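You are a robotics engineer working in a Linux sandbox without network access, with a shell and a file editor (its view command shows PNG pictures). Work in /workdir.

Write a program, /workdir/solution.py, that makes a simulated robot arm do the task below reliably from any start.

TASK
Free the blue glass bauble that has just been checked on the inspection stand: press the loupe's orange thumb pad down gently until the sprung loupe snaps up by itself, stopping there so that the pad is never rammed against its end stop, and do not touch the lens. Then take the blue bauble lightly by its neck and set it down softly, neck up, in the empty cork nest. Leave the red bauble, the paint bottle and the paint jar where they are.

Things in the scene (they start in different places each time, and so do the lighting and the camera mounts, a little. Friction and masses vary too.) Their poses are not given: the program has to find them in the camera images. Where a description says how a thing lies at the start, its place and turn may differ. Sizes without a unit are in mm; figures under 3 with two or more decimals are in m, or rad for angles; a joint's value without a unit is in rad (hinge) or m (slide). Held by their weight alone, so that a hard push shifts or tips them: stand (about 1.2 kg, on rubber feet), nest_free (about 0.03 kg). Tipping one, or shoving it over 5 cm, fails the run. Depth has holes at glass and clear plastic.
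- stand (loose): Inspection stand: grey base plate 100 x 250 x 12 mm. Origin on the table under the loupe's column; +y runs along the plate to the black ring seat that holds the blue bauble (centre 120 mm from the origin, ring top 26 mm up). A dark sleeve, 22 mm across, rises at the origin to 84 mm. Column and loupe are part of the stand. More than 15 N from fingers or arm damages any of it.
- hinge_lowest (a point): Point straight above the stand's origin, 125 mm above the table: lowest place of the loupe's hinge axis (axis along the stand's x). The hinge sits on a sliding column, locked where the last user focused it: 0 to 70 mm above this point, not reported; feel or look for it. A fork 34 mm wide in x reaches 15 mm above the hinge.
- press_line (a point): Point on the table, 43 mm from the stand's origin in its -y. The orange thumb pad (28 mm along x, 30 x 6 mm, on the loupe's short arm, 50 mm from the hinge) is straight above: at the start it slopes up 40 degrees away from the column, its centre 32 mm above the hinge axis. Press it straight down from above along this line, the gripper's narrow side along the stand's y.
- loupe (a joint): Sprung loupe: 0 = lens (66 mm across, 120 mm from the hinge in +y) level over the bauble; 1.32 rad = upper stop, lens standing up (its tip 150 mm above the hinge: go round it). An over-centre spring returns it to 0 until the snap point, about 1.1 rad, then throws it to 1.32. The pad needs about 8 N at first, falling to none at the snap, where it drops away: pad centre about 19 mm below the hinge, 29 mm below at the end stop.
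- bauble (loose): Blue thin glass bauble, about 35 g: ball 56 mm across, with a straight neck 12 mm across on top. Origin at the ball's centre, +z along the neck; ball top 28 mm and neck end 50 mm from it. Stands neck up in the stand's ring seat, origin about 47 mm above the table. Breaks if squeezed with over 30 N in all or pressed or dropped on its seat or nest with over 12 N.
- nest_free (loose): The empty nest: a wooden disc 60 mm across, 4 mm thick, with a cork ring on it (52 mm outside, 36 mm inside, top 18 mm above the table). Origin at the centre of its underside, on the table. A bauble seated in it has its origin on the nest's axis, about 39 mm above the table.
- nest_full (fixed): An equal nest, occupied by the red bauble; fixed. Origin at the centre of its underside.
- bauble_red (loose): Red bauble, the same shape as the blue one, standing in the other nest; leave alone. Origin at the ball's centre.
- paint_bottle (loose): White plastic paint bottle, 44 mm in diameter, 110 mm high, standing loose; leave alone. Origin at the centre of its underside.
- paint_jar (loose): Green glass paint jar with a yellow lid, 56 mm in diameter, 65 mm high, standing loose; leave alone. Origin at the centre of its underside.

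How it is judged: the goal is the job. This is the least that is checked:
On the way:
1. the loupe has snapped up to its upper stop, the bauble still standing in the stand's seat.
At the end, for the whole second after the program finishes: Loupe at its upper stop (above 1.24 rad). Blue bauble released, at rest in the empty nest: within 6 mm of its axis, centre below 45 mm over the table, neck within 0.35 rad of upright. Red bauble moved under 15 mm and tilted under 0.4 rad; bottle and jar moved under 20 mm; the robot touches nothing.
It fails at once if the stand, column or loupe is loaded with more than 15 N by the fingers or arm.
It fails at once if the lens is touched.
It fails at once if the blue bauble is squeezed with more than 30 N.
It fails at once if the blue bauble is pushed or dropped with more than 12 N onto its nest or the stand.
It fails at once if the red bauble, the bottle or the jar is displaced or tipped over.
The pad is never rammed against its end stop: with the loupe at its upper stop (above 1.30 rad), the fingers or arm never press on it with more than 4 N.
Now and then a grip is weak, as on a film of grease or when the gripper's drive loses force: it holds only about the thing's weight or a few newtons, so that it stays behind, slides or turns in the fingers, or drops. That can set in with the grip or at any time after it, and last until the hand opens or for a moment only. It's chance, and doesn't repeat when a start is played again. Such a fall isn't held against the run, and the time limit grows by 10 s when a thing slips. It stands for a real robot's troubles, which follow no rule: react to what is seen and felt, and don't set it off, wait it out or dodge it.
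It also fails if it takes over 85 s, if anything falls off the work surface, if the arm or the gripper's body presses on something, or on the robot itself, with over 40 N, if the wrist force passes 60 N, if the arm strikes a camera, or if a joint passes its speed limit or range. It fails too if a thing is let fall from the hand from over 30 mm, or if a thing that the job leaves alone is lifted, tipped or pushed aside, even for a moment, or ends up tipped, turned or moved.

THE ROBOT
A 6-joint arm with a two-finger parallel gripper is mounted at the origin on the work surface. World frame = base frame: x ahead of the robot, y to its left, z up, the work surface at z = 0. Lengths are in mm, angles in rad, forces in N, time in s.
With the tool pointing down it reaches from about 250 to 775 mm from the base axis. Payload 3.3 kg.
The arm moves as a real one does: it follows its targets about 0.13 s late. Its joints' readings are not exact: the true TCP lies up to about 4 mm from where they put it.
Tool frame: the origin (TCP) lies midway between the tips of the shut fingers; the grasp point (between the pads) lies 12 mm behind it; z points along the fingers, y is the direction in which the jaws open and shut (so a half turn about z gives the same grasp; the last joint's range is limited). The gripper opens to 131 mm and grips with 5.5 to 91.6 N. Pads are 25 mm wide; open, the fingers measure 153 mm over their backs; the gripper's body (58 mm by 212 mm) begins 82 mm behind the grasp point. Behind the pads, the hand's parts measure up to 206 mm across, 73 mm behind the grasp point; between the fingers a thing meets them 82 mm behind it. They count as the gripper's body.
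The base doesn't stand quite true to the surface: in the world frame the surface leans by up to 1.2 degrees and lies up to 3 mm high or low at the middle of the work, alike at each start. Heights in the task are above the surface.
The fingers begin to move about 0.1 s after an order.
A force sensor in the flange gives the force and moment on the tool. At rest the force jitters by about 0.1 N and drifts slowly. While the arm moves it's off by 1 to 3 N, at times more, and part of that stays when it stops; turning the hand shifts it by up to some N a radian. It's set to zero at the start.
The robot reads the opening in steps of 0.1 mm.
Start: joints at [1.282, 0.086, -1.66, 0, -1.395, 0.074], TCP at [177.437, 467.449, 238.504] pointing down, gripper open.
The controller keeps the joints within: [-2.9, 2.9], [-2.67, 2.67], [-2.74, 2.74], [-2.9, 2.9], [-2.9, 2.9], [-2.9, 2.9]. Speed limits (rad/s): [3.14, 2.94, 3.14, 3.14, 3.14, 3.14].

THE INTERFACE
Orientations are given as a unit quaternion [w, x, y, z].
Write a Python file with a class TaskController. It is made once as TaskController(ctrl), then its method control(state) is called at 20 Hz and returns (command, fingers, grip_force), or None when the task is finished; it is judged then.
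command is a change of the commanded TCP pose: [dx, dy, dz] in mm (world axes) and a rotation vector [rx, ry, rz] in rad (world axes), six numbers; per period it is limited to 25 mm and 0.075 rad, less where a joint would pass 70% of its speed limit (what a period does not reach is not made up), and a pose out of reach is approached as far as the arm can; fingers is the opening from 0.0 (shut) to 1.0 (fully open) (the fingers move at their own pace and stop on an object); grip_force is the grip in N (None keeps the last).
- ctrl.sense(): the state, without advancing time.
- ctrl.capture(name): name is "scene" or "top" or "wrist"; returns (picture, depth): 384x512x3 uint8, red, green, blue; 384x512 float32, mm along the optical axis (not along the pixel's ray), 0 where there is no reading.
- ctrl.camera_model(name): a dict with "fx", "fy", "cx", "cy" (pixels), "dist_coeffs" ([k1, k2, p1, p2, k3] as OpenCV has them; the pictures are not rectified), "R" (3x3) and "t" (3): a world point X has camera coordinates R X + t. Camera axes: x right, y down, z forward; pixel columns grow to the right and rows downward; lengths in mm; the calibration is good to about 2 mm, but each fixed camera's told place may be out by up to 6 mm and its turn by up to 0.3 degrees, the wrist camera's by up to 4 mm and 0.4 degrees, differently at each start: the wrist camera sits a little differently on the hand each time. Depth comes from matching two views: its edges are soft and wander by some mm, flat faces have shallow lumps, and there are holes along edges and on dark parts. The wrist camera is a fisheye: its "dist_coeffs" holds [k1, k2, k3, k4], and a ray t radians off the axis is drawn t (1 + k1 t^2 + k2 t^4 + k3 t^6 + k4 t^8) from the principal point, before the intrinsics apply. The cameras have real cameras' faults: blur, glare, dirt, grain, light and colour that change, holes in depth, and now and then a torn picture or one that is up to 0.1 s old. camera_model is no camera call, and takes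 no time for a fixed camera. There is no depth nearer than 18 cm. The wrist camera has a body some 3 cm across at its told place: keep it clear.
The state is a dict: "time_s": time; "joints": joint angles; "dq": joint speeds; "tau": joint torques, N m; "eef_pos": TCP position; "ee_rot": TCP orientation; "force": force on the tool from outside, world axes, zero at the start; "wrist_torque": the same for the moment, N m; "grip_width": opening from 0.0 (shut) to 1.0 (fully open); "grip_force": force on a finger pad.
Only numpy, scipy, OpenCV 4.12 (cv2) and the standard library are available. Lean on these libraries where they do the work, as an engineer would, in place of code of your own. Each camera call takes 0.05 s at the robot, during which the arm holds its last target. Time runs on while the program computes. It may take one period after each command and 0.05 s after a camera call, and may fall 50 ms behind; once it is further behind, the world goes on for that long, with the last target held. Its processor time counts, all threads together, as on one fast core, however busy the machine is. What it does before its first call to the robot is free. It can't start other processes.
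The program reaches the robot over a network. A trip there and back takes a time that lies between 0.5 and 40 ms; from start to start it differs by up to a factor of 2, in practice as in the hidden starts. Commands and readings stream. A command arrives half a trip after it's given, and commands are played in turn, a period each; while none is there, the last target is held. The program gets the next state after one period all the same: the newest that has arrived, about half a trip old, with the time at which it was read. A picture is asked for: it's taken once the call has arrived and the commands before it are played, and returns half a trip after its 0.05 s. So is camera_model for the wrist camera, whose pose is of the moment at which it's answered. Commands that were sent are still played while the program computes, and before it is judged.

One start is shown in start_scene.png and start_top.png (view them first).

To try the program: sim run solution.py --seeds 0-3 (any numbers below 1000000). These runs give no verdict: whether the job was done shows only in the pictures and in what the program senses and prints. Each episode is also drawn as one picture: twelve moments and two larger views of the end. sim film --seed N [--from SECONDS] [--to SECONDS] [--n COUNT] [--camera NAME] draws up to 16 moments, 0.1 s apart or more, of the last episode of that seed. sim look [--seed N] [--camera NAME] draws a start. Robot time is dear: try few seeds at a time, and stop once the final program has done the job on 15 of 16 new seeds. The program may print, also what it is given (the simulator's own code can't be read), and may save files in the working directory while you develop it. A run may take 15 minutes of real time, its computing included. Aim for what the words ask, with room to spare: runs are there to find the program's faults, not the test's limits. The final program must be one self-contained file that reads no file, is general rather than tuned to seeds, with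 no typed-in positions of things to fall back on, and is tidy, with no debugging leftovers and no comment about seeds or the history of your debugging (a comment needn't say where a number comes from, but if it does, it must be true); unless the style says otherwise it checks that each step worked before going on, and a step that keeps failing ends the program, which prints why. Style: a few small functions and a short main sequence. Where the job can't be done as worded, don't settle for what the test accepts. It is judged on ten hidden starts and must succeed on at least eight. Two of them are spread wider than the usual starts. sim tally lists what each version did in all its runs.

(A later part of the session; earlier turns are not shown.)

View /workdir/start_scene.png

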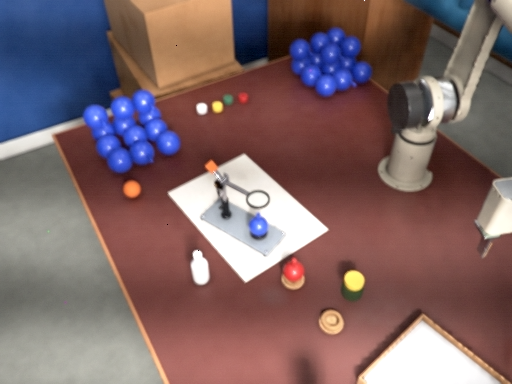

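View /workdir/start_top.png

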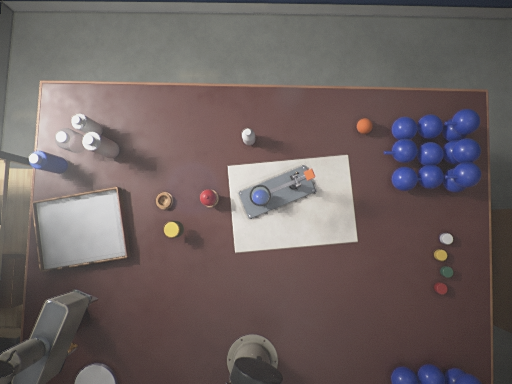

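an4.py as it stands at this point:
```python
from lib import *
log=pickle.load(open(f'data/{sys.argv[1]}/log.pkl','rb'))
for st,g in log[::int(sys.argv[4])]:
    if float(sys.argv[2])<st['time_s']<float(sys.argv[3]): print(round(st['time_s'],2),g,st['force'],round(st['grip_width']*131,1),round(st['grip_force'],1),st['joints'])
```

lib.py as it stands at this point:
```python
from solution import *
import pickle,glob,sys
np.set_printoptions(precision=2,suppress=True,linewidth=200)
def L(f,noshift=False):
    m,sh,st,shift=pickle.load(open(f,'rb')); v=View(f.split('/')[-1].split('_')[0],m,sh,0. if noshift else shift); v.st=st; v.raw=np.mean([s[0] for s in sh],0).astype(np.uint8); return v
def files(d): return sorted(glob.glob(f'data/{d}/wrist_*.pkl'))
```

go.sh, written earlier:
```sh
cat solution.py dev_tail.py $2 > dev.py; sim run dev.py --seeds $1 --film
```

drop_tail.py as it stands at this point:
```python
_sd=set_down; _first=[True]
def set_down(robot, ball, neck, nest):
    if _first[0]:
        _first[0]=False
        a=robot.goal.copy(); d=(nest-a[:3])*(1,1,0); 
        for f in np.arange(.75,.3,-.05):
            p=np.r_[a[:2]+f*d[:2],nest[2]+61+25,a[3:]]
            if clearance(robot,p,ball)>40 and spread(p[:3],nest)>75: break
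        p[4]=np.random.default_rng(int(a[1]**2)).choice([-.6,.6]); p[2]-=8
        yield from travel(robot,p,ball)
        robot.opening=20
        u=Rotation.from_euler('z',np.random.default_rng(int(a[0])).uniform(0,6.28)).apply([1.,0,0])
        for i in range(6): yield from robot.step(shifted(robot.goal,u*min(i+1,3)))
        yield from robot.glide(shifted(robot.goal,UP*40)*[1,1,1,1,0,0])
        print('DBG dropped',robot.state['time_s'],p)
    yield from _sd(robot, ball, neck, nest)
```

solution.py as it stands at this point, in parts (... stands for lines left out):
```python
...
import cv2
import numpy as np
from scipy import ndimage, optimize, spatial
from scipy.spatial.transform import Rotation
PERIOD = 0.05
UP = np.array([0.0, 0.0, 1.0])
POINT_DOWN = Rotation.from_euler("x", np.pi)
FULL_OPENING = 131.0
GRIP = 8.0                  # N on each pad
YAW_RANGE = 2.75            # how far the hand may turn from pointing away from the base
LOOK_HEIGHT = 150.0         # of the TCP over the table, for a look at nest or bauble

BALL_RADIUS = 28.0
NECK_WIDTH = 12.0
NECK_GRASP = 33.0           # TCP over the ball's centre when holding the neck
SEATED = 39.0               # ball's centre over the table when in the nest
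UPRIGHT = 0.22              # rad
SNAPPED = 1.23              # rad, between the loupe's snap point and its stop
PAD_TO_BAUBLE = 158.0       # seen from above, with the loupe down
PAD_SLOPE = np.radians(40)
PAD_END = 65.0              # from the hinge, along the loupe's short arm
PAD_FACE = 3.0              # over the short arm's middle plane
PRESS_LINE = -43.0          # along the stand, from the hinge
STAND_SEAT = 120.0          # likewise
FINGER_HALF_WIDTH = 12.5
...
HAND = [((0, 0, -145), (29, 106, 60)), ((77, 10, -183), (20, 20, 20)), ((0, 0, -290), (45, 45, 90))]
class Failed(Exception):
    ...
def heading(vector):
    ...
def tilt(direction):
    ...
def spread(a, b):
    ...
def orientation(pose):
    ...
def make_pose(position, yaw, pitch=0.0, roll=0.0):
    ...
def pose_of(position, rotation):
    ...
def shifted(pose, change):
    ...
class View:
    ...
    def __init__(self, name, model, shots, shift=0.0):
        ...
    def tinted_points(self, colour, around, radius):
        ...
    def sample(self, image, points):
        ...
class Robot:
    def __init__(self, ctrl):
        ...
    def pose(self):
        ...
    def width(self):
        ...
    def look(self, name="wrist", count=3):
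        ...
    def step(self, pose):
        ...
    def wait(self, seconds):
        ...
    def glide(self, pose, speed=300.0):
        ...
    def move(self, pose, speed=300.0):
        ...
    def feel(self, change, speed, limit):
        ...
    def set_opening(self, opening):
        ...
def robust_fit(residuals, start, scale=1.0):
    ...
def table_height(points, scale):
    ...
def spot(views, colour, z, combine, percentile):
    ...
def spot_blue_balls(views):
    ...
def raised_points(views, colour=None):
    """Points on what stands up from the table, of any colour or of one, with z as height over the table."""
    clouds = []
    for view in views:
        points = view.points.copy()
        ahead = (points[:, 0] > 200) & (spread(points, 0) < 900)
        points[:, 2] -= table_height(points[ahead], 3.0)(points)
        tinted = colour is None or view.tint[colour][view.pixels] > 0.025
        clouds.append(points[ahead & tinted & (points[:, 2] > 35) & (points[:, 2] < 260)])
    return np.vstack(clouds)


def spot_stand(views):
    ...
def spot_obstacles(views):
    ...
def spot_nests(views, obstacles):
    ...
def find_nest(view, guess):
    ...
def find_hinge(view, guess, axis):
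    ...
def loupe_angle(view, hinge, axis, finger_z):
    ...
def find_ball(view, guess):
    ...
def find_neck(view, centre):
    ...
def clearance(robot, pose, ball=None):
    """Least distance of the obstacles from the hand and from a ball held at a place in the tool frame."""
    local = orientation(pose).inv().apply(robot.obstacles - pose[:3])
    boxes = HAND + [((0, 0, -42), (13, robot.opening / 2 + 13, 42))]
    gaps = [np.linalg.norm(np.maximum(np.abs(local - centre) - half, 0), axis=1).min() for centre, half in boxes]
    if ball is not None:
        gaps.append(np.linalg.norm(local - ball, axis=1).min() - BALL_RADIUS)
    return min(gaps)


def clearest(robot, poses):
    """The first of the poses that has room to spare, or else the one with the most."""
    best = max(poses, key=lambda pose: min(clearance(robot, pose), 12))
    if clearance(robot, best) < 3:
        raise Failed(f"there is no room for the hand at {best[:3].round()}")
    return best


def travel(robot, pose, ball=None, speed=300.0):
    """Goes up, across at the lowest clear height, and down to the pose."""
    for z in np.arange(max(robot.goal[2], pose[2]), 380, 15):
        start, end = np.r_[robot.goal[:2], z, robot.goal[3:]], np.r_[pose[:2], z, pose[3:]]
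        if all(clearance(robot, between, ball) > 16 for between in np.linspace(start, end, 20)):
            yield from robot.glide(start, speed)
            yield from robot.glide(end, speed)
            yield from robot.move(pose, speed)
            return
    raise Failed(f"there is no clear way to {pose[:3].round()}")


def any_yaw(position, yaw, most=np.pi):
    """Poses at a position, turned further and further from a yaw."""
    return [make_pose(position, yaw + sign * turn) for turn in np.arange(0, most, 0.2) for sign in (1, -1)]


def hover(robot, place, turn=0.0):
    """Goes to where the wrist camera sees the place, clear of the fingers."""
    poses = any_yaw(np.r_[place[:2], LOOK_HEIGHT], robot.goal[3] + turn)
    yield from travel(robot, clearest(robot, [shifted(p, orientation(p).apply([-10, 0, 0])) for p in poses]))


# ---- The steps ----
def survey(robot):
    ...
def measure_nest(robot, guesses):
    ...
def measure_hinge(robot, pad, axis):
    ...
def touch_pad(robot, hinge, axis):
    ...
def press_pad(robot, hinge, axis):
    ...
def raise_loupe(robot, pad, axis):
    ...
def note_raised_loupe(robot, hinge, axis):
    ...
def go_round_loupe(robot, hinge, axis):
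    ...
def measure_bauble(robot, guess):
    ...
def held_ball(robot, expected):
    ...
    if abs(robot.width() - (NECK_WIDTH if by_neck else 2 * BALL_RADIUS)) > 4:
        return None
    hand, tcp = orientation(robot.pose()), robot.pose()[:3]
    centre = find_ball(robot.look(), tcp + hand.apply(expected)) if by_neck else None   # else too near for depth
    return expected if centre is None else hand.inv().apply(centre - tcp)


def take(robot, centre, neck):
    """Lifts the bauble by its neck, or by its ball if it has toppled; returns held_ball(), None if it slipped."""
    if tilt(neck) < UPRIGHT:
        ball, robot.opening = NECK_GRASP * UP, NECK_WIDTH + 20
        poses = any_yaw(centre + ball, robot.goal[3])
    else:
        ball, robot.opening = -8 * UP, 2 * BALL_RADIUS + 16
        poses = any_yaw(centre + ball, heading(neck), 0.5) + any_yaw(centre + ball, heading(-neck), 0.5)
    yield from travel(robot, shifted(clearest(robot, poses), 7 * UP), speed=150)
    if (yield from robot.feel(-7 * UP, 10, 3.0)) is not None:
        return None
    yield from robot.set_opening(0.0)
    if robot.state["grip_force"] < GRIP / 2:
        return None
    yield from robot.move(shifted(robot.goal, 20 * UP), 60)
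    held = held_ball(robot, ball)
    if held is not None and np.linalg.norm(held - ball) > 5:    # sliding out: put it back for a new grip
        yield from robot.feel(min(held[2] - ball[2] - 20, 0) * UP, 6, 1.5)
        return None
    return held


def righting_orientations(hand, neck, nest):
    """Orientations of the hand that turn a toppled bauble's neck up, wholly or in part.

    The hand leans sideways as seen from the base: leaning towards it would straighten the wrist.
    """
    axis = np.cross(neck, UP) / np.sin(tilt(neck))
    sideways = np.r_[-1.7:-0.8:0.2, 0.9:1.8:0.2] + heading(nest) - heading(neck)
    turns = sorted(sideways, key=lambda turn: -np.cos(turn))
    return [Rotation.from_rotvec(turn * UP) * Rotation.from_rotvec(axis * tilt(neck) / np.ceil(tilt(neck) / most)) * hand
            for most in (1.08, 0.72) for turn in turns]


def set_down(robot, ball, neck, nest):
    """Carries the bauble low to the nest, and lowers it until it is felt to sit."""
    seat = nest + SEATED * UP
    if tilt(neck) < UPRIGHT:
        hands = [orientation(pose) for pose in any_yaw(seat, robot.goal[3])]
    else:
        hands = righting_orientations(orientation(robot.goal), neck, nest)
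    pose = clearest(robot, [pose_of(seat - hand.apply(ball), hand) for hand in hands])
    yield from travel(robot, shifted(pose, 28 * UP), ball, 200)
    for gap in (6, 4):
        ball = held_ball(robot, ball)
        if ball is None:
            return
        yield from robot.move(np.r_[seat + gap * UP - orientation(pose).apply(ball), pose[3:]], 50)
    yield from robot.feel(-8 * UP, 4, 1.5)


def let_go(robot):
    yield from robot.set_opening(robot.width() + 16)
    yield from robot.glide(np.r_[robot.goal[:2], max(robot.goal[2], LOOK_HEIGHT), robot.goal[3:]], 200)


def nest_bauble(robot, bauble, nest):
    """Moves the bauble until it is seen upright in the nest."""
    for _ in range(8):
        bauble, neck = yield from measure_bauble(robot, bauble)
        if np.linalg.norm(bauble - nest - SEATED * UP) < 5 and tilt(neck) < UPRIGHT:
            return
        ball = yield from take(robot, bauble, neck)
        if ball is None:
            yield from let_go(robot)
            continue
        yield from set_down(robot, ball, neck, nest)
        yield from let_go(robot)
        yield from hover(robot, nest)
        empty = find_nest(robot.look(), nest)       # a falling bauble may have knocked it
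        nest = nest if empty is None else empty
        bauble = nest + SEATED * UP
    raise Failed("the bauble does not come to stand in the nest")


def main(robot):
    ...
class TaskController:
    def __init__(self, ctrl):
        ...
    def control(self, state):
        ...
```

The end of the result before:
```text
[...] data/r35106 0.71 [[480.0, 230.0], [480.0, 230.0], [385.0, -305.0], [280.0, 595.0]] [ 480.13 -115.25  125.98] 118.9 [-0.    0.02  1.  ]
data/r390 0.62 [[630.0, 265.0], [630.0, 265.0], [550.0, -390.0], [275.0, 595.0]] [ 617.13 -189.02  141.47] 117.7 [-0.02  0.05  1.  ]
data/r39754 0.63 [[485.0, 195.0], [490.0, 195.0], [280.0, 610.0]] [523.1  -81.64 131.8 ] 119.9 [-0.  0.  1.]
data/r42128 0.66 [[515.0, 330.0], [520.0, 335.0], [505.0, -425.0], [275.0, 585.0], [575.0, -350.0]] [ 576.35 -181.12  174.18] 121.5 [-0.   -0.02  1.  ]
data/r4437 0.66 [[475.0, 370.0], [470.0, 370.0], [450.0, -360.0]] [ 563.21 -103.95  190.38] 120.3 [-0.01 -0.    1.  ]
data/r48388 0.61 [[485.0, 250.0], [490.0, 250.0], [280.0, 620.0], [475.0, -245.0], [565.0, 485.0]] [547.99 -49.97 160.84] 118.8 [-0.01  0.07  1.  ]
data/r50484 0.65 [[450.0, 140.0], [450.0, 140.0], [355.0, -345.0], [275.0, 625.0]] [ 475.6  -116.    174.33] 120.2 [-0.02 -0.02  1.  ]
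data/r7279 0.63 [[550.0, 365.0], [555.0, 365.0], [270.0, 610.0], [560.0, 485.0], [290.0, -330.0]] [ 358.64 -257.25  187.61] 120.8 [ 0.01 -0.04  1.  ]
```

```bash
cd /workdir; python3 - <<'E'
s=open('solution.py').read()
s=s.replace('''and tilt(neck) < UPRIGHT:
            return
''','''and tilt(neck) < UPRIGHT:
            print(f"Done: the bauble is {spread(bauble, nest):.1f} mm off the nest's axis, tilted {tilt(neck):.2f} rad.")
            return
''')
s=s.replace('''        if ball is None:
            yield from let_go(robot)
''','''        if ball is None:
            print("The grip did not hold; trying again.")
            yield from let_go(robot)
''').replace('''        if ball is None:
            return
''','''        if ball is None:
            print("The bauble has dropped; looking for it.")
            return
''')
open('solution.py','w').write(s)
t=open('drop_tail.py').read()
t=t.replace("p[4]=np.random.default_rng(int(a[1]**2)).choice([-.6,.6]); p[2]-=8","p[2]-=8; sg=np.random.default_rng(int(a[1]**2)).choice([-1,1])")
t=t.replace("        robot.opening=20\n","        robot.opening=20\n        yield from robot.wait(.4)\n        yield from robot.move(shifted(robot.goal,-UP*15))\n")
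t=t.replace("u=Rotation.from_euler('z',np.random.default_rng(int(a[0])).uniform(0,6.28)).apply([1.,0,0])","u=orientation(robot.goal).apply([0,sg,0])")
t=t.replace("range(6): yield from robot.step(shifted(robot.goal,u*min(i+1,3)))","range(14): yield from robot.step(shifted(robot.goal,u*min(i+1,4)+UP*.5))")
open('drop_tail.py','w').write(t)
E
sh go.sh 14-16 drop_tail.py
```

```text
seed 14: ran (76.13 s, 0.5 s of it while the program computed)
  peaks (forces smoothed over 0.04 s; joint_speed as a share of its limit): {'wrist_N': 4.65, 'joint_speed': 0.7}
  printed:
    /workdir/data/r10115
    8.8 measure_nest (array([641.15, 228.1 ,   0.62]), 4, array([635., 240.,  12.]), array([ 0.89, -0.75,  0.  ]))
    22.2 raise_loupe (array([ 634.59, -154.22,  154.04]), 0.6, [(-8.0, 1.06), (-9.0, 1.1), (-10.0, 1.34), (35.0, 1.33)])
    28.4 measure_bauble (array([ -21.05, -262.81,   44.91]), 0.02)
    32.6 take (array([-0.28,  0.34, 32.75]), 8.0)
    DBG dropped 36.8833 [634.84 149.26  78.02   1.69   0.     0.  ]
    The bauble has dropped; looking for it.
    38.4 set_down (20.0, 0.0, 99.8)
    43.0 measure_bauble (array([ 49.81, -68.82,  26.25]), 2.08)
    49.5 take (array([-0., -0., -8.]), 8.0)
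    55.9 set_down (55.4, 8.0, 35.8)
    60.1 measure_bauble (array([-0.05, -0.27, 38.82]), 0.98)
    64.9 take (array([-0., -0., -8.]), 8.0)
    70.4 set_down (55.4, 8.0, 33.7)
    74.6 measure_bauble (array([ 0.05, -0.62, 38.76]), 0.07)
    Done: the bauble is 1.7 mm off the nest's axis, tilted 0.07 rad.
    DONE
seed 15: ran (76.4 s, 0.57 s of it while the program computed)
  peaks (forces smoothed over 0.04 s; joint_speed as a share of its limit): {'wrist_N': 4.59, 'joint_speed': 0.68}
  printed:
    /workdir/data/r13150
    8.4 measure_nest (array([598.93, 354.82,   4.75]), 4, array([595., 360.,  12.]), array([0.  , 3.67, 0.  ]))
    23.1 raise_loupe (array([ 429.94, -197.14,  154.93]), 2.4, [(-9.0, 1.07), (-10.0, 1.18), (-11.0, 1.32), (34.0, 1.32)])
    29.4 measure_bauble (array([-110.74, -446.52,   43.81]), 0.02)
    33.6 take (array([ 0.74,  0.57, 33.43]), 8.0)
    DBG dropped 38.7 [571.25 243.19  80.39   1.08   0.     0.  ]
    The bauble has dropped; looking for it.
    40.6 set_down (20.0, 0.0, 100.4)
    45.6 measure_bauble (array([  22.71, -137.4 ,   25.98]), 2.08)
    51.8 take (array([-0., -0., -8.]), 8.0)
    57.0 set_down (55.4, 8.0, 35.6)
    61.2 measure_bauble (array([-0.44,  0.22, 38.83]), 0.88)
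    65.9 take (array([-0., -0., -8.]), 8.0)
    70.9 set_down (55.4, 8.0, 34.6)
    74.9 measure_bauble (array([-1.51, -1.  , 39.02]), 0.01)
    Done: the bauble is 2.0 mm off the nest's axis, tilted 0.01 rad.
    DONE
seed 16: ran (90.41 s, 0.51 s of it while the program computed)
  peaks (forces smoothed over 0.04 s; joint_speed as a share of its limit): {'wrist_N': 11.28, 'joint_speed': 0.67}
  printed:
    /workdir/data/r8886
    8.5 measure_nest (array([630.05, 351.01,   4.04]), 3, array([625., 355.,  12.]), array([1.84, 0.35, 0.  ]))
    22.3 raise_loupe (array([482.28, -82.83, 126.15]), 2.4, [(-8.0, 1.06), (-9.0, 1.1), (-10.0, 1.33), (35.0, 1.33)])
    28.3 measure_bauble (array([-191.15, -321.14,   45.28]), 0.02)
    32.5 take (array([-0.7 ,  0.53, 32.56]), 8.0)
    DBG dropped 36.6667 [524.92 174.39  79.65   1.87   0.     0.  ]
    The bauble has dropped; looking for it.
    39.6 set_down (20.0, 0.0, 99.6)
    44.7 measure_bauble (array([ -50.7 , -158.21,   26.19]), 2.06)
    54.1 take (array([-0., -0., -8.]), 8.0)
    66.5 set_down (55.4, 8.0, 38.1)
    70.8 measure_bauble (array([ 1.37,  0.  , 38.77]), 0.93)
    79.6 take (array([-0., -0., -8.]), 8.0)
    84.8 set_down (55.4, 8.0, 34.1)
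    88.9 measure_bauble (array([ 0.11,  0.81, 38.88]), 0.08)
    Done: the bauble is 1.1 mm off the nest's axis, tilted 0.08 rad.
    DONE
seed 14 drawn, picture: /workdir/pics/film_29_14.png
seed 15 drawn, picture: /workdir/pics/film_29_15.png
seed 16 drawn, picture: /workdir/pics/film_29_16.png
3 run
```

```bash
cd /workdir; python3 an4.py r8886 44 80 7 | cut -c1-175; sim film --seed 16 --from 52 --to 67 --n 12; cat > an7.py <<'E'
from lib import *
log=pickle.load(open(f'data/{sys.argv[1]}/log.pkl','rb'))
for (a,g),(b,_) in zip(log,log[2:]):
    if np.linalg.norm(b['force']-a['force'])>4.5: print(round(b['time_s'],2),g,b['eef_pos'],b['force']-a['force'],b['grip_force'])
E
python3 an7.py r8886
```

```text
44.08 [572.91 180.43 150.     1.87   0.     0.  ] [ 2.01  0.88 -0.27] 36.1 0.0 [ 0.37  0.4  -1.48  0.   -1.27 -1.5 ]
44.59 [572.91 180.43 150.     1.87   0.     0.  ] [2.16 1.14 0.01] 36.1 0.0 [ 0.37  0.39 -1.49  0.   -1.26 -1.5 ]
45.1 [572.94 180.48 150.     1.85   0.     0.  ] [ 1.91  1.06 -0.31] 50.4 0.0 [ 0.37  0.39 -1.49  0.   -1.26 -1.5 ]
45.45 [573.1  180.8  150.     1.74   0.     0.  ] [1.99 1.23 0.38] 72.0 0.0 [ 0.37  0.39 -1.49  0.   -1.26 -1.42]
45.8 [573.41 181.4  150.     1.53   0.     0.  ] [1.4  0.46 0.45] 72.0 0.0 [ 0.37  0.39 -1.49  0.   -1.26 -1.25]
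46.15 [573.85 182.24 150.     1.24   0.     0.  ] [ 0.13 -0.42  0.38] 72.0 0.0 [ 0.37  0.39 -1.49  0.   -1.26 -0.98]
46.5 [574.4  183.3  150.     0.87   0.     0.  ] [-2.23  0.76  1.57] 72.0 0.0 [ 0.37  0.39 -1.49  0.   -1.26 -0.64]
46.85 [575.04 184.52 150.     0.45   0.     0.  ] [-2.7  -0.25  0.32] 72.0 0.0 [ 0.37  0.39 -1.48  0.   -1.26 -0.23]
47.2 [575.73 185.84 150.    -0.01   0.     0.  ] [-4.4   1.76  0.53] 72.0 0.0 [ 0.37  0.39 -1.48  0.   -1.26  0.22]
47.55 [576.43 187.2  150.    -0.48   0.     0.  ] [-4.03  3.25  0.22] 72.0 0.0 [ 0.37  0.4  -1.48  0.   -1.26  0.69]
47.9 [577.13 188.53 150.    -0.94   0.     0.  ] [-3.95  7.03  0.85] 72.0 0.0 [ 0.37  0.4  -1.47  0.   -1.26  1.16]
48.25 [577.77 189.76 150.    -1.37   0.     0.  ] [-3.2   7.82  0.27] 72.0 0.0 [ 0.37  0.4  -1.47  0.   -1.26  1.6 ]
48.6 [578.33 190.85 150.    -1.75   0.     0.  ] [-1.88  8.03  0.38] 72.0 0.0 [ 0.37  0.4  -1.47  0.   -1.26  2.  ]
48.95 [578.79 191.73 150.    -2.06   0.     0.  ] [ 0.7   8.72 -0.89] 72.0 0.0 [ 0.38  0.41 -1.46  0.   -1.27  2.34]
49.3 [579.12 192.36 150.    -2.28   0.     0.  ] [ 0.64  7.51 -0.51] 72.0 0.0 [ 0.38  0.41 -1.46  0.   -1.27  2.59]
49.65 [579.31 192.72 150.    -2.4    0.     0.  ] [ 0.36  7.72 -0.18] 72.0 0.0 [ 0.38  0.41 -1.46  0.   -1.27  2.75]
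50.0 [579.35 192.8  148.21  -2.43   0.     0.  ] [1.64 7.85 0.08] 72.0 0.0 [ 0.38  0.42 -1.45  0.   -1.27  2.81]
50.35 [579.35 192.8  117.04  -2.43   0.     0.  ] [1.19 7.11 0.96] 72.0 0.0 [ 0.38  0.43 -1.47  0.   -1.24  2.81]
50.7 [579.35 192.8   66.59  -2.43   0.     0.  ] [2.62 8.2  0.53] 72.0 0.0 [ 0.38  0.48 -1.52 -0.   -1.15  2.81]
51.05 [579.35 192.8   30.84  -2.43   0.     0.  ] [ 1.56  8.33 -0.14] 72.0 0.0 [ 0.38  0.53 -1.55 -0.   -1.07  2.81]
51.4 [579.35 192.8   26.84  -2.43   0.     0.  ] [1.55 8.28 0.73] 72.0 0.0 [ 0.38  0.54 -1.56 -0.   -1.04  2.81]
51.75 [579.35 192.8   26.84  -2.43   0.     0.  ] [1.62 8.2  0.22] 72.0 0.0 [ 0.38  0.54 -1.56 -0.   -1.04  2.81]
52.1 [579.35 192.8   23.84  -2.43   0.     0.  ] [1.38 8.26 0.3 ] 72.0 0.0 [ 0.38  0.55 -1.56 -0.   -1.04  2.81]
52.45 [579.35 192.8   20.34  -2.43   0.     0.  ] [1.58 7.96 0.19] 72.0 0.0 [ 0.38  0.55 -1.56 -0.   -1.03  2.81]
52.8 [579.35 192.8   19.84  -2.43   0.     0.  ] [1.1  8.1  0.23] 55.4 8.0 [ 0.38  0.55 -1.56 -0.   -1.03  2.81]
53.15 [579.35 192.8   19.84  -2.43   0.     0.  ] [1.42 7.84 0.13] 55.4 8.0 [ 0.38  0.55 -1.56 -0.   -1.03  2.81]
53.5 [579.35 192.8   31.27  -2.43   0.     0.  ] [ 1.43  7.68 -0.95] 55.4 8.0 [ 0.38  0.55 -1.56 -0.   -1.03  2.81]
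53.85 [579.35 192.8   39.84  -2.43   0.     0.  ] [ 1.65  7.62 -0.31] 55.4 8.0 [ 0.38  0.53 -1.55 -0.   -1.06  2.81]
54.2 [579.35 192.8   40.57  -2.43   0.     0.  ] [ 1.08  7.67 -0.46] 55.4 8.0 [ 0.38  0.53 -1.55 -0.   -1.07  2.81]
54.55 [579.35 192.8   81.    -2.43   0.     0.  ] [1.74 7.69 0.15] 55.4 8.0 [ 0.38  0.5  -1.54 -0.   -1.11  2.81]
54.9 [579.35 192.8  145.13  -2.43   0.     0.  ] [2.17 8.36 0.4 ] 55.4 8.0 [ 0.38  0.44 -1.48 -0.   -1.22  2.81]
55.25 [579.36 192.82 169.55  -2.43   0.     0.  ] [ 1.53  7.77 -0.44] 55.4 8.0 [ 0.38  0.4  -1.43 -0.   -1.31  2.81]
55.6 [579.85 194.14 169.55  -2.38   0.01   0.01] [ 1.37  7.24 -0.96] 55.4 8.0 [ 0.38  0.4  -1.43 -0.   -1.31  2.79]
55.95 [581.09 197.48 169.55  -2.26   0.03   0.02] [ 0.23  7.46 -0.74] 55.4 8.0 [ 0.39  0.39 -1.45 -0.   -1.29  2.7 ]
56.3 [583.05 202.76 169.55  -2.06   0.06   0.04] [-0.37  7.66  0.32] 55.4 8.0 [ 0.39  0.37 -1.47 -0.   -1.25  2.53]
56.65 [585.68 209.84 169.55  -1.81   0.1    0.07] [-0.25  7.78  0.08] 55.4 8.0 [ 0.39  0.35 -1.5   0.02 -1.2   2.29]
57.0 [588.9  218.52 169.55  -1.49   0.15   0.1 ] [-1.34  7.18  0.82] 55.4 8.0 [ 0.37  0.33 -1.52  0.08 -1.16  1.95]
57.35 [592.63 228.57 169.55  -1.12   0.2    0.14] [-3.65  8.03  0.8 ] 55.4 8.0 [ 0.33  0.34 -1.5   0.19 -1.17  1.53]
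57.7 [596.78 239.74 169.55  -0.71   0.27   0.19] [-4.59  6.45 -0.02] 55.4 8.0 [ 0.28  0.42 -1.39  0.3  -1.27  1.08]
58.05 [601.23 251.72 169.55  -0.28   0.34   0.24] [-5.3   4.36  0.58] 55.4 8.0 [ 0.26  0.58 -1.19  0.36 -1.47  0.67]
58.4 [605.86 264.2  169.55   0.18   0.41   0.29] [-4.6   2.19  0.44] 55.4 8.0 [ 0.27  0.79 -0.88  0.36 -1.75  0.32]
58.75 [610.56 276.85 169.55   0.64   0.48   0.34] [-3.39  1.29  0.43] 55.4 8.0 [ 0.34  1.1  -0.4   0.3  -2.1   0.03]
59.1 [615.19 289.33 169.55   1.1    0.55   0.39] [-3.2   1.22  2.1 ] 55.4 8.0 [ 0.42  1.36 -0.    0.17 -2.36 -0.26]
59.45 [619.64 301.31 169.55   1.54   0.62   0.44] [-0.27 -0.69  2.9 ] 55.4 8.0 [ 0.54  1.38 -0.01 -0.1  -2.4  -0.69]
59.8 [623.79 312.48 169.55   1.94   0.68   0.48] [ 0.85 -0.74  1.92] 55.4 8.0 [ 0.66  1.3  -0.24 -0.35 -2.27 -1.04]
60.15 [627.52 322.54 169.55   2.31   0.74   0.52] [1.8  0.67 1.65] 55.4 8.0 [ 0.76  1.12 -0.61 -0.52 -2.04 -1.24]
60.5 [630.75 331.22 169.55   2.63   0.79   0.56] [3.31 1.08 3.27] 55.4 8.0 [ 0.85  0.96 -0.93 -0.67 -1.82 -1.35]
60.85 [633.37 338.29 169.55   2.89   0.83   0.58] [3.67 1.77 2.79] 55.4 8.0 [ 0.91  0.82 -1.19 -0.79 -1.62 -1.4 ]
61.2 [635.33 343.57 169.55   3.08   0.86   0.61] [4.   3.34 3.53] 55.4 8.0 [ 0.94  0.72 -1.39 -0.9  -1.46 -1.41]
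61.55 [636.58 346.91 169.55   3.2    0.88   0.62] [3.28 3.1  3.05] 55.4 8.0 [ 0.96  0.65 -1.53 -0.99 -1.35 -1.41]
61.9 [637.07 348.24 169.55   3.25   0.89   0.62] [3.83 3.91 3.43] 55.4 8.0 [ 0.97  0.61 -1.6  -1.04 -1.29 -1.4 ]
62.25 [637.07 348.26 140.45   3.25   0.89   0.62] [3.91 5.11 4.4 ] 55.4 8.0 [ 0.97  0.62 -1.61 -1.05 -1.27 -1.38]
62.6 [637.07 348.26  78.25   3.25   0.89   0.62] [4.84 3.64 3.11] 55.4 8.0 [ 0.97  0.71 -1.62 -1.08 -1.22 -1.29]
62.95 [637.07 348.26  64.55   3.25   0.89   0.62] [4.34 4.18 2.48] 55.4 8.0 [ 0.96  0.76 -1.62 -1.1  -1.2  -1.24]
63.3 [596.69 329.33  55.85   3.15   0.87   0.55] [3.44 4.05 3.43] 55.4 8.0 [ 0.96  0.76 -1.62 -1.1  -1.2  -1.24]
63.65 [637.07 348.26  64.55   3.25   0.89   0.62] [4.44 5.51 4.17] 55.4 8.0 [ 0.94  0.82 -1.53 -1.15 -1.2  -1.3 ]
64.0 [637.07 348.26  64.55   3.25   0.89   0.62] [3.68 4.7  2.88] 55.4 8.0 [ 0.93  0.84 -1.51 -1.16 -1.2  -1.31]
64.35 [636.75 347.68  55.99   3.25   0.89   0.62] [3.88 5.31 2.92] 55.4 8.0 [ 0.93  0.84 -1.51 -1.17 -1.2  -1.31]
64.7 [636.24 346.8   42.82   3.25   0.89   0.62] [3.52 4.7  2.87] 55.4 8.0 [ 0.93  0.87 -1.51 -1.18 -1.2  -1.29]
65.05 [636.23 346.78  42.55   3.25   0.89   0.62] [3.68 5.08 3.22] 55.4 8.0 [ 0.93  0.87 -1.51 -1.18 -1.19 -1.28]
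65.4 [636.23 346.78  41.16   3.25   0.89   0.62] [3.89 4.93 3.06] 55.4 8.0 [ 0.93  0.87 -1.51 -1.18 -1.19 -1.28]
65.75 [636.23 346.78  40.55   3.25   0.89   0.62] [0.49 5.64 9.71] 55.4 8.0 [ 0.93  0.87 -1.51 -1.18 -1.19 -1.28]
66.1 [636.23 346.78  40.55   3.25   0.89   0.62] [0.92 5.7  9.51] 55.4 8.0 [ 0.93  0.87 -1.51 -1.18 -1.19 -1.28]
66.45 [636.23 346.78  39.77   3.25   0.89   0.62] [-1.36  5.66 13.3 ] 55.4 8.0 [ 0.93  0.87 -1.51 -1.18 -1.19 -1.28]
66.8 [636.23 346.78  39.77   3.25   0.89   0.62] [4.02 4.81 3.4 ] 70.0 0.0 [ 0.93  0.87 -1.51 -1.18 -1.19 -1.28]
67.15 [636.23 346.78  39.77   3.25   0.89   0.62] [4.01 5.36 3.62] 71.4 0.0 [ 0.93  0.88 -1.51 -1.18 -1.19 -1.28]
67.5 [636.23 346.78  59.45   3.25   0.89   0.62] [3.29 5.01 2.26] 71.4 0.0 [ 0.93  0.87 -1.51 -1.18 -1.19 -1.29]
67.85 [636.23 346.78 122.44   3.25   0.89   0.62] [5.88 5.22 3.24] 71.4 0.0 [ 0.93  0.78 -1.52 -1.15 -1.23 -1.36]
68.2 [636.25 346.8  150.     3.25   0.88   0.62] [3.4  4.4  3.63] 71.4 0.0 [ 0.94  0.71 -1.51 -1.12 -1.26 -1.43]
68.55 [637.19 347.9  150.     3.25   0.69   0.49] [3.61 4.85 2.1 ] 71.4 0.0 [ 0.92  0.66 -1.51 -1.03 -1.19 -1.58]
68.9 [638.98 349.99 150.     3.25   0.34   0.24] [3.62 6.27 1.54] 71.4 0.0 [ 0.8   0.57 -1.42 -0.63 -1.11 -2.1 ]
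69.25 [640.42 351.67 150.     3.25   0.05   0.04] [3.88 6.33 1.44] 71.4 0.0 [ 0.63  0.65 -1.14 -0.16 -1.28 -2.57]
69.6 [640.67 351.97 150.     3.25   0.     0.  ] [ 3.49  6.16 -0.33] 71.4 0.0 [ 0.56  0.73 -0.99 -0.   -1.42 -2.69]
70.12 [640.67 351.97 150.     3.25   0.     0.  ] [ 2.88  6.31 -0.05] 71.4 0.0 [ 0.55  0.74 -0.98  0.   -1.42 -2.7 ]
70.63 [640.67 351.97 150.     3.25   0.     0.  ] [3.13 6.1  0.26] 71.4 0.0 [ 0.55  0.74 -0.98  0.   -1.42 -2.7 ]
71.15 [640.63 351.96 150.     3.23   0.     0.  ] [ 3.04  6.27 -0.04] 71.9 0.0 [ 0.55  0.74 -0.98  0.   -1.42 -2.69]
71.5 [640.33 351.93 150.     3.11   0.     0.  ] [ 3.17  6.1  -0.08] 72.0 0.0 [ 0.55  0.74 -0.98  0.   -1.42 -2.61]
71.85 [639.79 351.87 150.     2.88   0.     0.  ] [ 3.88  5.52 -1.27] 72.0 0.0 [ 0.55  0.74 -0.98  0.   -1.42 -2.42]
72.2 [639.02 351.8  150.     2.56   0.     0.  ] [4.17 3.38 0.01] 72.0 0.0 [ 0.55  0.74 -0.98  0.   -1.42 -2.13]
72.55 [638.07 351.7  150.     2.17   0.     0.  ] [ 3.78  3.25 -0.37] 72.0 0.0 [ 0.55  0.74 -0.99  0.   -1.42 -1.76]
72.9 [637.01 351.59 150.     1.72   0.     0.  ] [1.72 0.2  0.72] 72.0 0.0 [ 0.55  0.74 -0.99  0.   -1.42 -1.33]
73.25 [635.88 351.47 150.     1.25   0.     0.  ] [ 1.93 -0.11 -1.25] 72.0 0.0 [ 0.55  0.73 -0.99  0.   -1.42 -0.86]
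73.6 [634.77 351.36 150.     0.79   0.     0.  ] [-1.23  0.15 -0.11] 72.0 0.0 [ 0.55  0.73 -1.    0.   -1.42 -0.39]
73.95 [633.73 351.25 150.     0.35   0.     0.  ] [-2.95  0.82  0.28] 72.0 0.0 [ 0.55  0.73 -1.    0.   -1.42  0.05]
74.3 [632.83 351.16 150.    -0.02   0.     0.  ] [-4.51  2.21  0.45] 72.0 0.0 [ 0.55  0.72 -1.01  0.   -1.42  0.45]
74.65 [632.12 351.09 150.    -0.32   0.     0.  ] [-4.23  3.18 -0.88] 72.0 0.0 [ 0.55  0.72 -1.01  0.   -1.42  0.78]
75.0 [631.65 351.04 150.    -0.52   0.     0.  ] [-4.43  4.56  0.38] 72.0 0.0 [ 0.55  0.72 -1.01  0.   -1.42  1.01]
75.35 [631.43 351.02 150.    -0.61   0.     0.  ] [-4.27  4.54 -0.26] 72.0 0.0 [ 0.55  0.72 -1.01  0.   -1.41  1.14]
75.7 [631.42 351.01 138.57  -0.61   0.     0.  ] [-4.38  5.14  0.5 ] 72.0 0.0 [ 0.56  0.71 -1.02  0.   -1.4   1.17]
76.05 [631.42 351.01  94.71  -0.61   0.     0.  ] [-4.26  4.14  0.04] 72.0 0.0 [ 0.56  0.73 -1.07  0.   -1.34  1.17]
76.4 [631.42 351.01  50.85  -0.61   0.     0.  ] [-4.39  5.79 -0.09] 72.0 0.0 [ 0.56  0.77 -1.11  0.   -1.26  1.17]
76.75 [631.42 351.01  39.42  -0.61   0.     0.  ] [-4.71  4.99  0.05] 72.0 0.0 [ 0.56  0.8  -1.13  0.   -1.22  1.17]
77.1 [631.42 351.01  39.42  -0.61   0.     0.  ] [-4.59  5.09  0.39] 72.0 0.0 [ 0.56  0.8  -1.13 -0.   -1.21  1.17]
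77.45 [631.42 351.01  37.42  -0.61   0.     0.  ] [-4.46  5.51  0.75] 72.0 0.0 [ 0.56  0.8  -1.13 -0.   -1.21  1.17]
77.8 [631.42 351.01  33.92  -0.61   0.     0.  ] [-4.07  5.06  0.13] 72.0 0.0 [ 0.56  0.8  -1.13 -0.   -1.21  1.17]
78.15 [631.42 351.01  32.42  -0.61   0.     0.  ] [-5.46  4.24  1.16] 57.5 0.7 [ 0.56  0.8  -1.14 -0.   -1.2   1.17]
78.5 [631.42 351.01  32.42  -0.61   0.     0.  ] [-4.38  5.04  0.36] 55.4 8.0 [ 0.56  0.8  -1.14 -0.   -1.2   1.17]
78.85 [631.42 351.01  38.27  -0.61   0.     0.  ] [-4.58  4.9   0.2 ] 55.4 8.0 [ 0.56  0.8  -1.14 -0.   -1.2   1.17]
79.2 [631.42 351.01  52.42  -0.61   0.     0.  ] [-4.38  4.7   0.32] 55.4 8.0 [ 0.56  0.79 -1.13 -0.   -1.23  1.17]
79.55 [631.42 351.01  52.42  -0.61   0.     0.  ] [-4.44  4.94 -0.43] 55.4 8.0 [ 0.56  0.78 -1.12 -0.   -1.24  1.17]
79.9 [631.42 351.01  62.2   -0.61   0.     0.  ] [-4.79  5.3  -0.61] 55.4 8.0 [ 0.56  0.78 -1.12 -0.   -1.24  1.17]
picture: /workdir/pics/part_2_16.png
9.02 [625.   355.   201.94  -1.57   0.     0.  ] [624.48 354.19 189.61] [1.97 2.17 3.47] 0.0
65.55 [636.23 346.78  40.84   3.25   0.89   0.62] [637.01 347.59  42.07] [-1.7   0.37  4.55] 8.000032380223274
66.7 [636.23 346.78  39.77   3.25   0.89   0.62] [637.22 347.78  41.2 ] [ 6.21  0.15 -9.23] 0.0
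66.75 [636.23 346.78  39.77   3.25   0.89   0.62] [637.16 347.73  40.69] [ 5.81 -0.51 -9.25] 0.0
```

```bash
cd /workdir; python3 - <<'E'
s=open('solution.py').read()
def rep(a,b):
    global s
    assert s.count(a)==1,(s.count(a),a)
    s=s.replace(a,b)
rep('''    if ball is not None:
        gaps.append(''','''    down = orientation(pose).inv().apply(-UP)
    gaps += [pose[2] - down @ centre - np.abs(down) @ half - LOW for centre, half in HAND]
    if ball is not None:
        gaps.append(''')
rep("(points[:, 2] > 35)","(points[:, 2] > LOW)")
rep('''
BALL_RADIUS =''','''LOW = 35.0                  # lower things are not mapped, so the hand's body stays above this

BALL_RADIUS =''')
a=s.index("def travel"); b=s.index("def hover")
s=s[:a]+'''def travel(robot, pose, ball=None, speed=300.0):
    """Goes up, across at the lowest clear height with the hand upright, and down to the pose."""
    for z in np.arange(max(robot.goal[2], pose[2]), 380, 15):
        start, end = np.r_[robot.goal[:2], z, robot.goal[3:]], np.r_[pose[:2], z, pose[3:]]
        route = np.array([start, np.r_[start[:4], 0, 0], np.r_[end[:4], 0, 0], end])
        if all(clearance(robot, p, ball) > 16 for p in np.linspace(route[:-1], route[1:], 20).reshape(-1, 6)):
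            for waypoint in route:
                yield from robot.glide(waypoint, speed)
            yield from robot.move(pose, speed)
            return
    raise Failed(f"there is no clear way to {pose[:3].round()}")


def any_yaw(position, yaw):
    """Poses at a position, turned further and further from a yaw."""
    return [make_pose(position, yaw + sign * turn) for turn in np.linspace(0, np.pi, 17) for sign in (1, -1)]


'''+s[b:]
rep('''        ball, robot.opening = -8 * UP, 2 * BALL_RADIUS + 16
        poses = any_yaw(centre + ball, heading(neck), 0.5) + any_yaw(centre + ball, heading(-neck), 0.5)
''','''        ball, robot.opening = BALL_GRASP * UP, 2 * BALL_RADIUS + 16
        poses = poses_astride(centre + ball, neck, robot.goal[3])
''')
rep('''SEATED = 39.0''','''BALL_GRASP = -6.0           # and when holding a toppled bauble's ball
SEATED = 39.0''')
rep('''def take(robot''','''def poses_astride(position, neck, yaw):
    """Poses with the fingers on either side of a toppled bauble's neck; the squarest and nearest to yaw first."""
    poses = np.array(any_yaw(position, heading(neck)))
    askew = np.abs(np.sin(poses[:, 3] - heading(neck)))
    order = np.argsort(20 * askew + np.abs(poses[:, 3] - yaw))
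    return poses[order][askew[order] < 0.4]


def take(robot''')
a=s.index("def righting_orientations"); b=s.index("def let_go")
s=s[:a]+'''def righting_poses(grasp, ball, neck, seat):
    """Poses that seat a toppled bauble with its neck turned up, wholly or in part; the quickest first.

    The hand leans sideways as seen from the base: towards it the wrist would straighten, away from it the elbow.
    """
    axis = np.cross(neck, UP) / np.sin(tilt(neck))
    turns = np.r_[-1.5:-0.8:0.2, 0.9:1.6:0.2] + heading(seat) - heading(neck)
    poses = []
    for most in (1.08, 0.72):
        leaning = Rotation.from_rotvec(axis * tilt(neck) / np.ceil(tilt(neck) / most)) * orientation(grasp)
        hands = [Rotation.from_rotvec(turn * UP) * leaning for turn in turns]
        poses += sorted((pose_of(seat - hand.apply(ball), hand) for hand in hands), key=lambda p: abs(p[3] - grasp[3]))
    return poses


def set_down(robot, ball, neck, nest):
    """Carries the bauble low to the nest, and lowers it until it is felt to sit."""
    seat = nest + SEATED * UP
    if tilt(neck) < UPRIGHT:
        pose = clearest(robot, any_yaw(seat + ball[2] * UP, robot.goal[3]))
    else:
        pose = clearest(robot, righting_poses(robot.goal, ball, neck, seat))
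    yield from travel(robot, shifted(pose, 28 * UP), ball, 200)
    for _ in range(2):
        ball = held_ball(robot, ball)
        if ball is None:
            print("The bauble has dropped; looking for it.")
            return
        yield from robot.move(np.r_[seat + 6 * UP - orientation(pose).apply(ball), pose[3:]], 50)
    yield from robot.feel(-10 * UP, 4, 1.5)


'''+s[b:]
open('solution.py','w').write(s)
E
cat > ik.py <<'E'
from lib import *
def ik(pose):
    R=orientation(pose); w=pose[:3]-R.apply([0,0,348.34]); q1=heading(w)+np.arcsin(36.87/spread(w,0)); r=np.sqrt(spread(w,0)**2-36.87**2); z=w[2]-279
    D=np.hypot(r,z); c=(D*D-391.75**2-472.24**2)/(2*391.75*472.24)
    if c>1: return None
    e=np.arccos(c); a2=np.arctan2(r,z)-np.arctan2(472.24*np.sin(e),391.75+472.24*c)
    F=Rotation.from_euler('ZY',[q1,a2+e]); a,b,g=(F.inv()*R).as_euler('ZYZ')
    return np.array([q1,a2,-e,a,-b,(g+2*np.pi)%(2*np.pi)-np.pi])
print(ik(np.array([636.23,346.78,40.55,3.25,.89,.62])),ik(np.array([560.35,359.23,38.49,-1.02,-.6,-.06])),ik(np.array([579.35,192.8,150,-2.43,0,0])))
class R: obstacles=np.array([[0,0,2000.]]); opening=0
Q=[];n=0
for r in (400,500,600,700,750):
  Q=[];bad=0
  for t in (.3,.7,1.0,2.08):
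    for h in np.arange(-3,3,.5):
      neck=np.array([np.sin(t)*np.cos(h),np.sin(t)*np.sin(h),np.cos(t)])
      for g in poses_astride(np.array([550,150,22.]),neck,0)[::2]:
        seat=np.array([r*np.cos(.5),r*np.sin(.5),41.])
        for p in righting_poses(g,BALL_GRASP*UP,neck,seat)[::3]:
            if clearance(R,p)<3: continue
            for dz in (0,120):
                q=ik(shifted(p,dz*UP))
                if q is None: bad+=1
                else: Q.append(q)
  Q=np.array(Q); print(r,bad,Q.min(0),Q.max(0))
E
python3 ik.py
```

```text
[ 0.98  0.87 -1.42 -1.12 -1.26 -1.35] [ 0.9   0.85 -1.19 -0.54 -1.42  2.11] [ 0.38  0.42 -1.45  0.   -1.27  2.81]
400 0 [-0.2  -0.28 -2.42 -1.12 -1.63 -2.88] [ 1.44  0.58 -1.97  1.32 -0.74  2.92]
500 0 [-0.04 -0.02 -2.21 -1.26 -1.62 -2.77] [ 1.23  0.71 -1.73  1.41 -0.72  2.8 ]
600 0 [ 0.06  0.22 -1.98 -1.32 -1.63 -2.65] [ 1.08  0.87 -1.44  1.44 -0.75  2.67]
700 0 [ 0.12  0.44 -1.72 -1.33 -1.67 -2.5 ] [ 0.99  1.06 -1.08  1.42 -0.8   2.52]
750 0 [ 0.15  0.55 -1.57 -1.32 -1.7  -2.41] [ 0.96  1.19 -0.85  1.39 -0.83  2.49]
```

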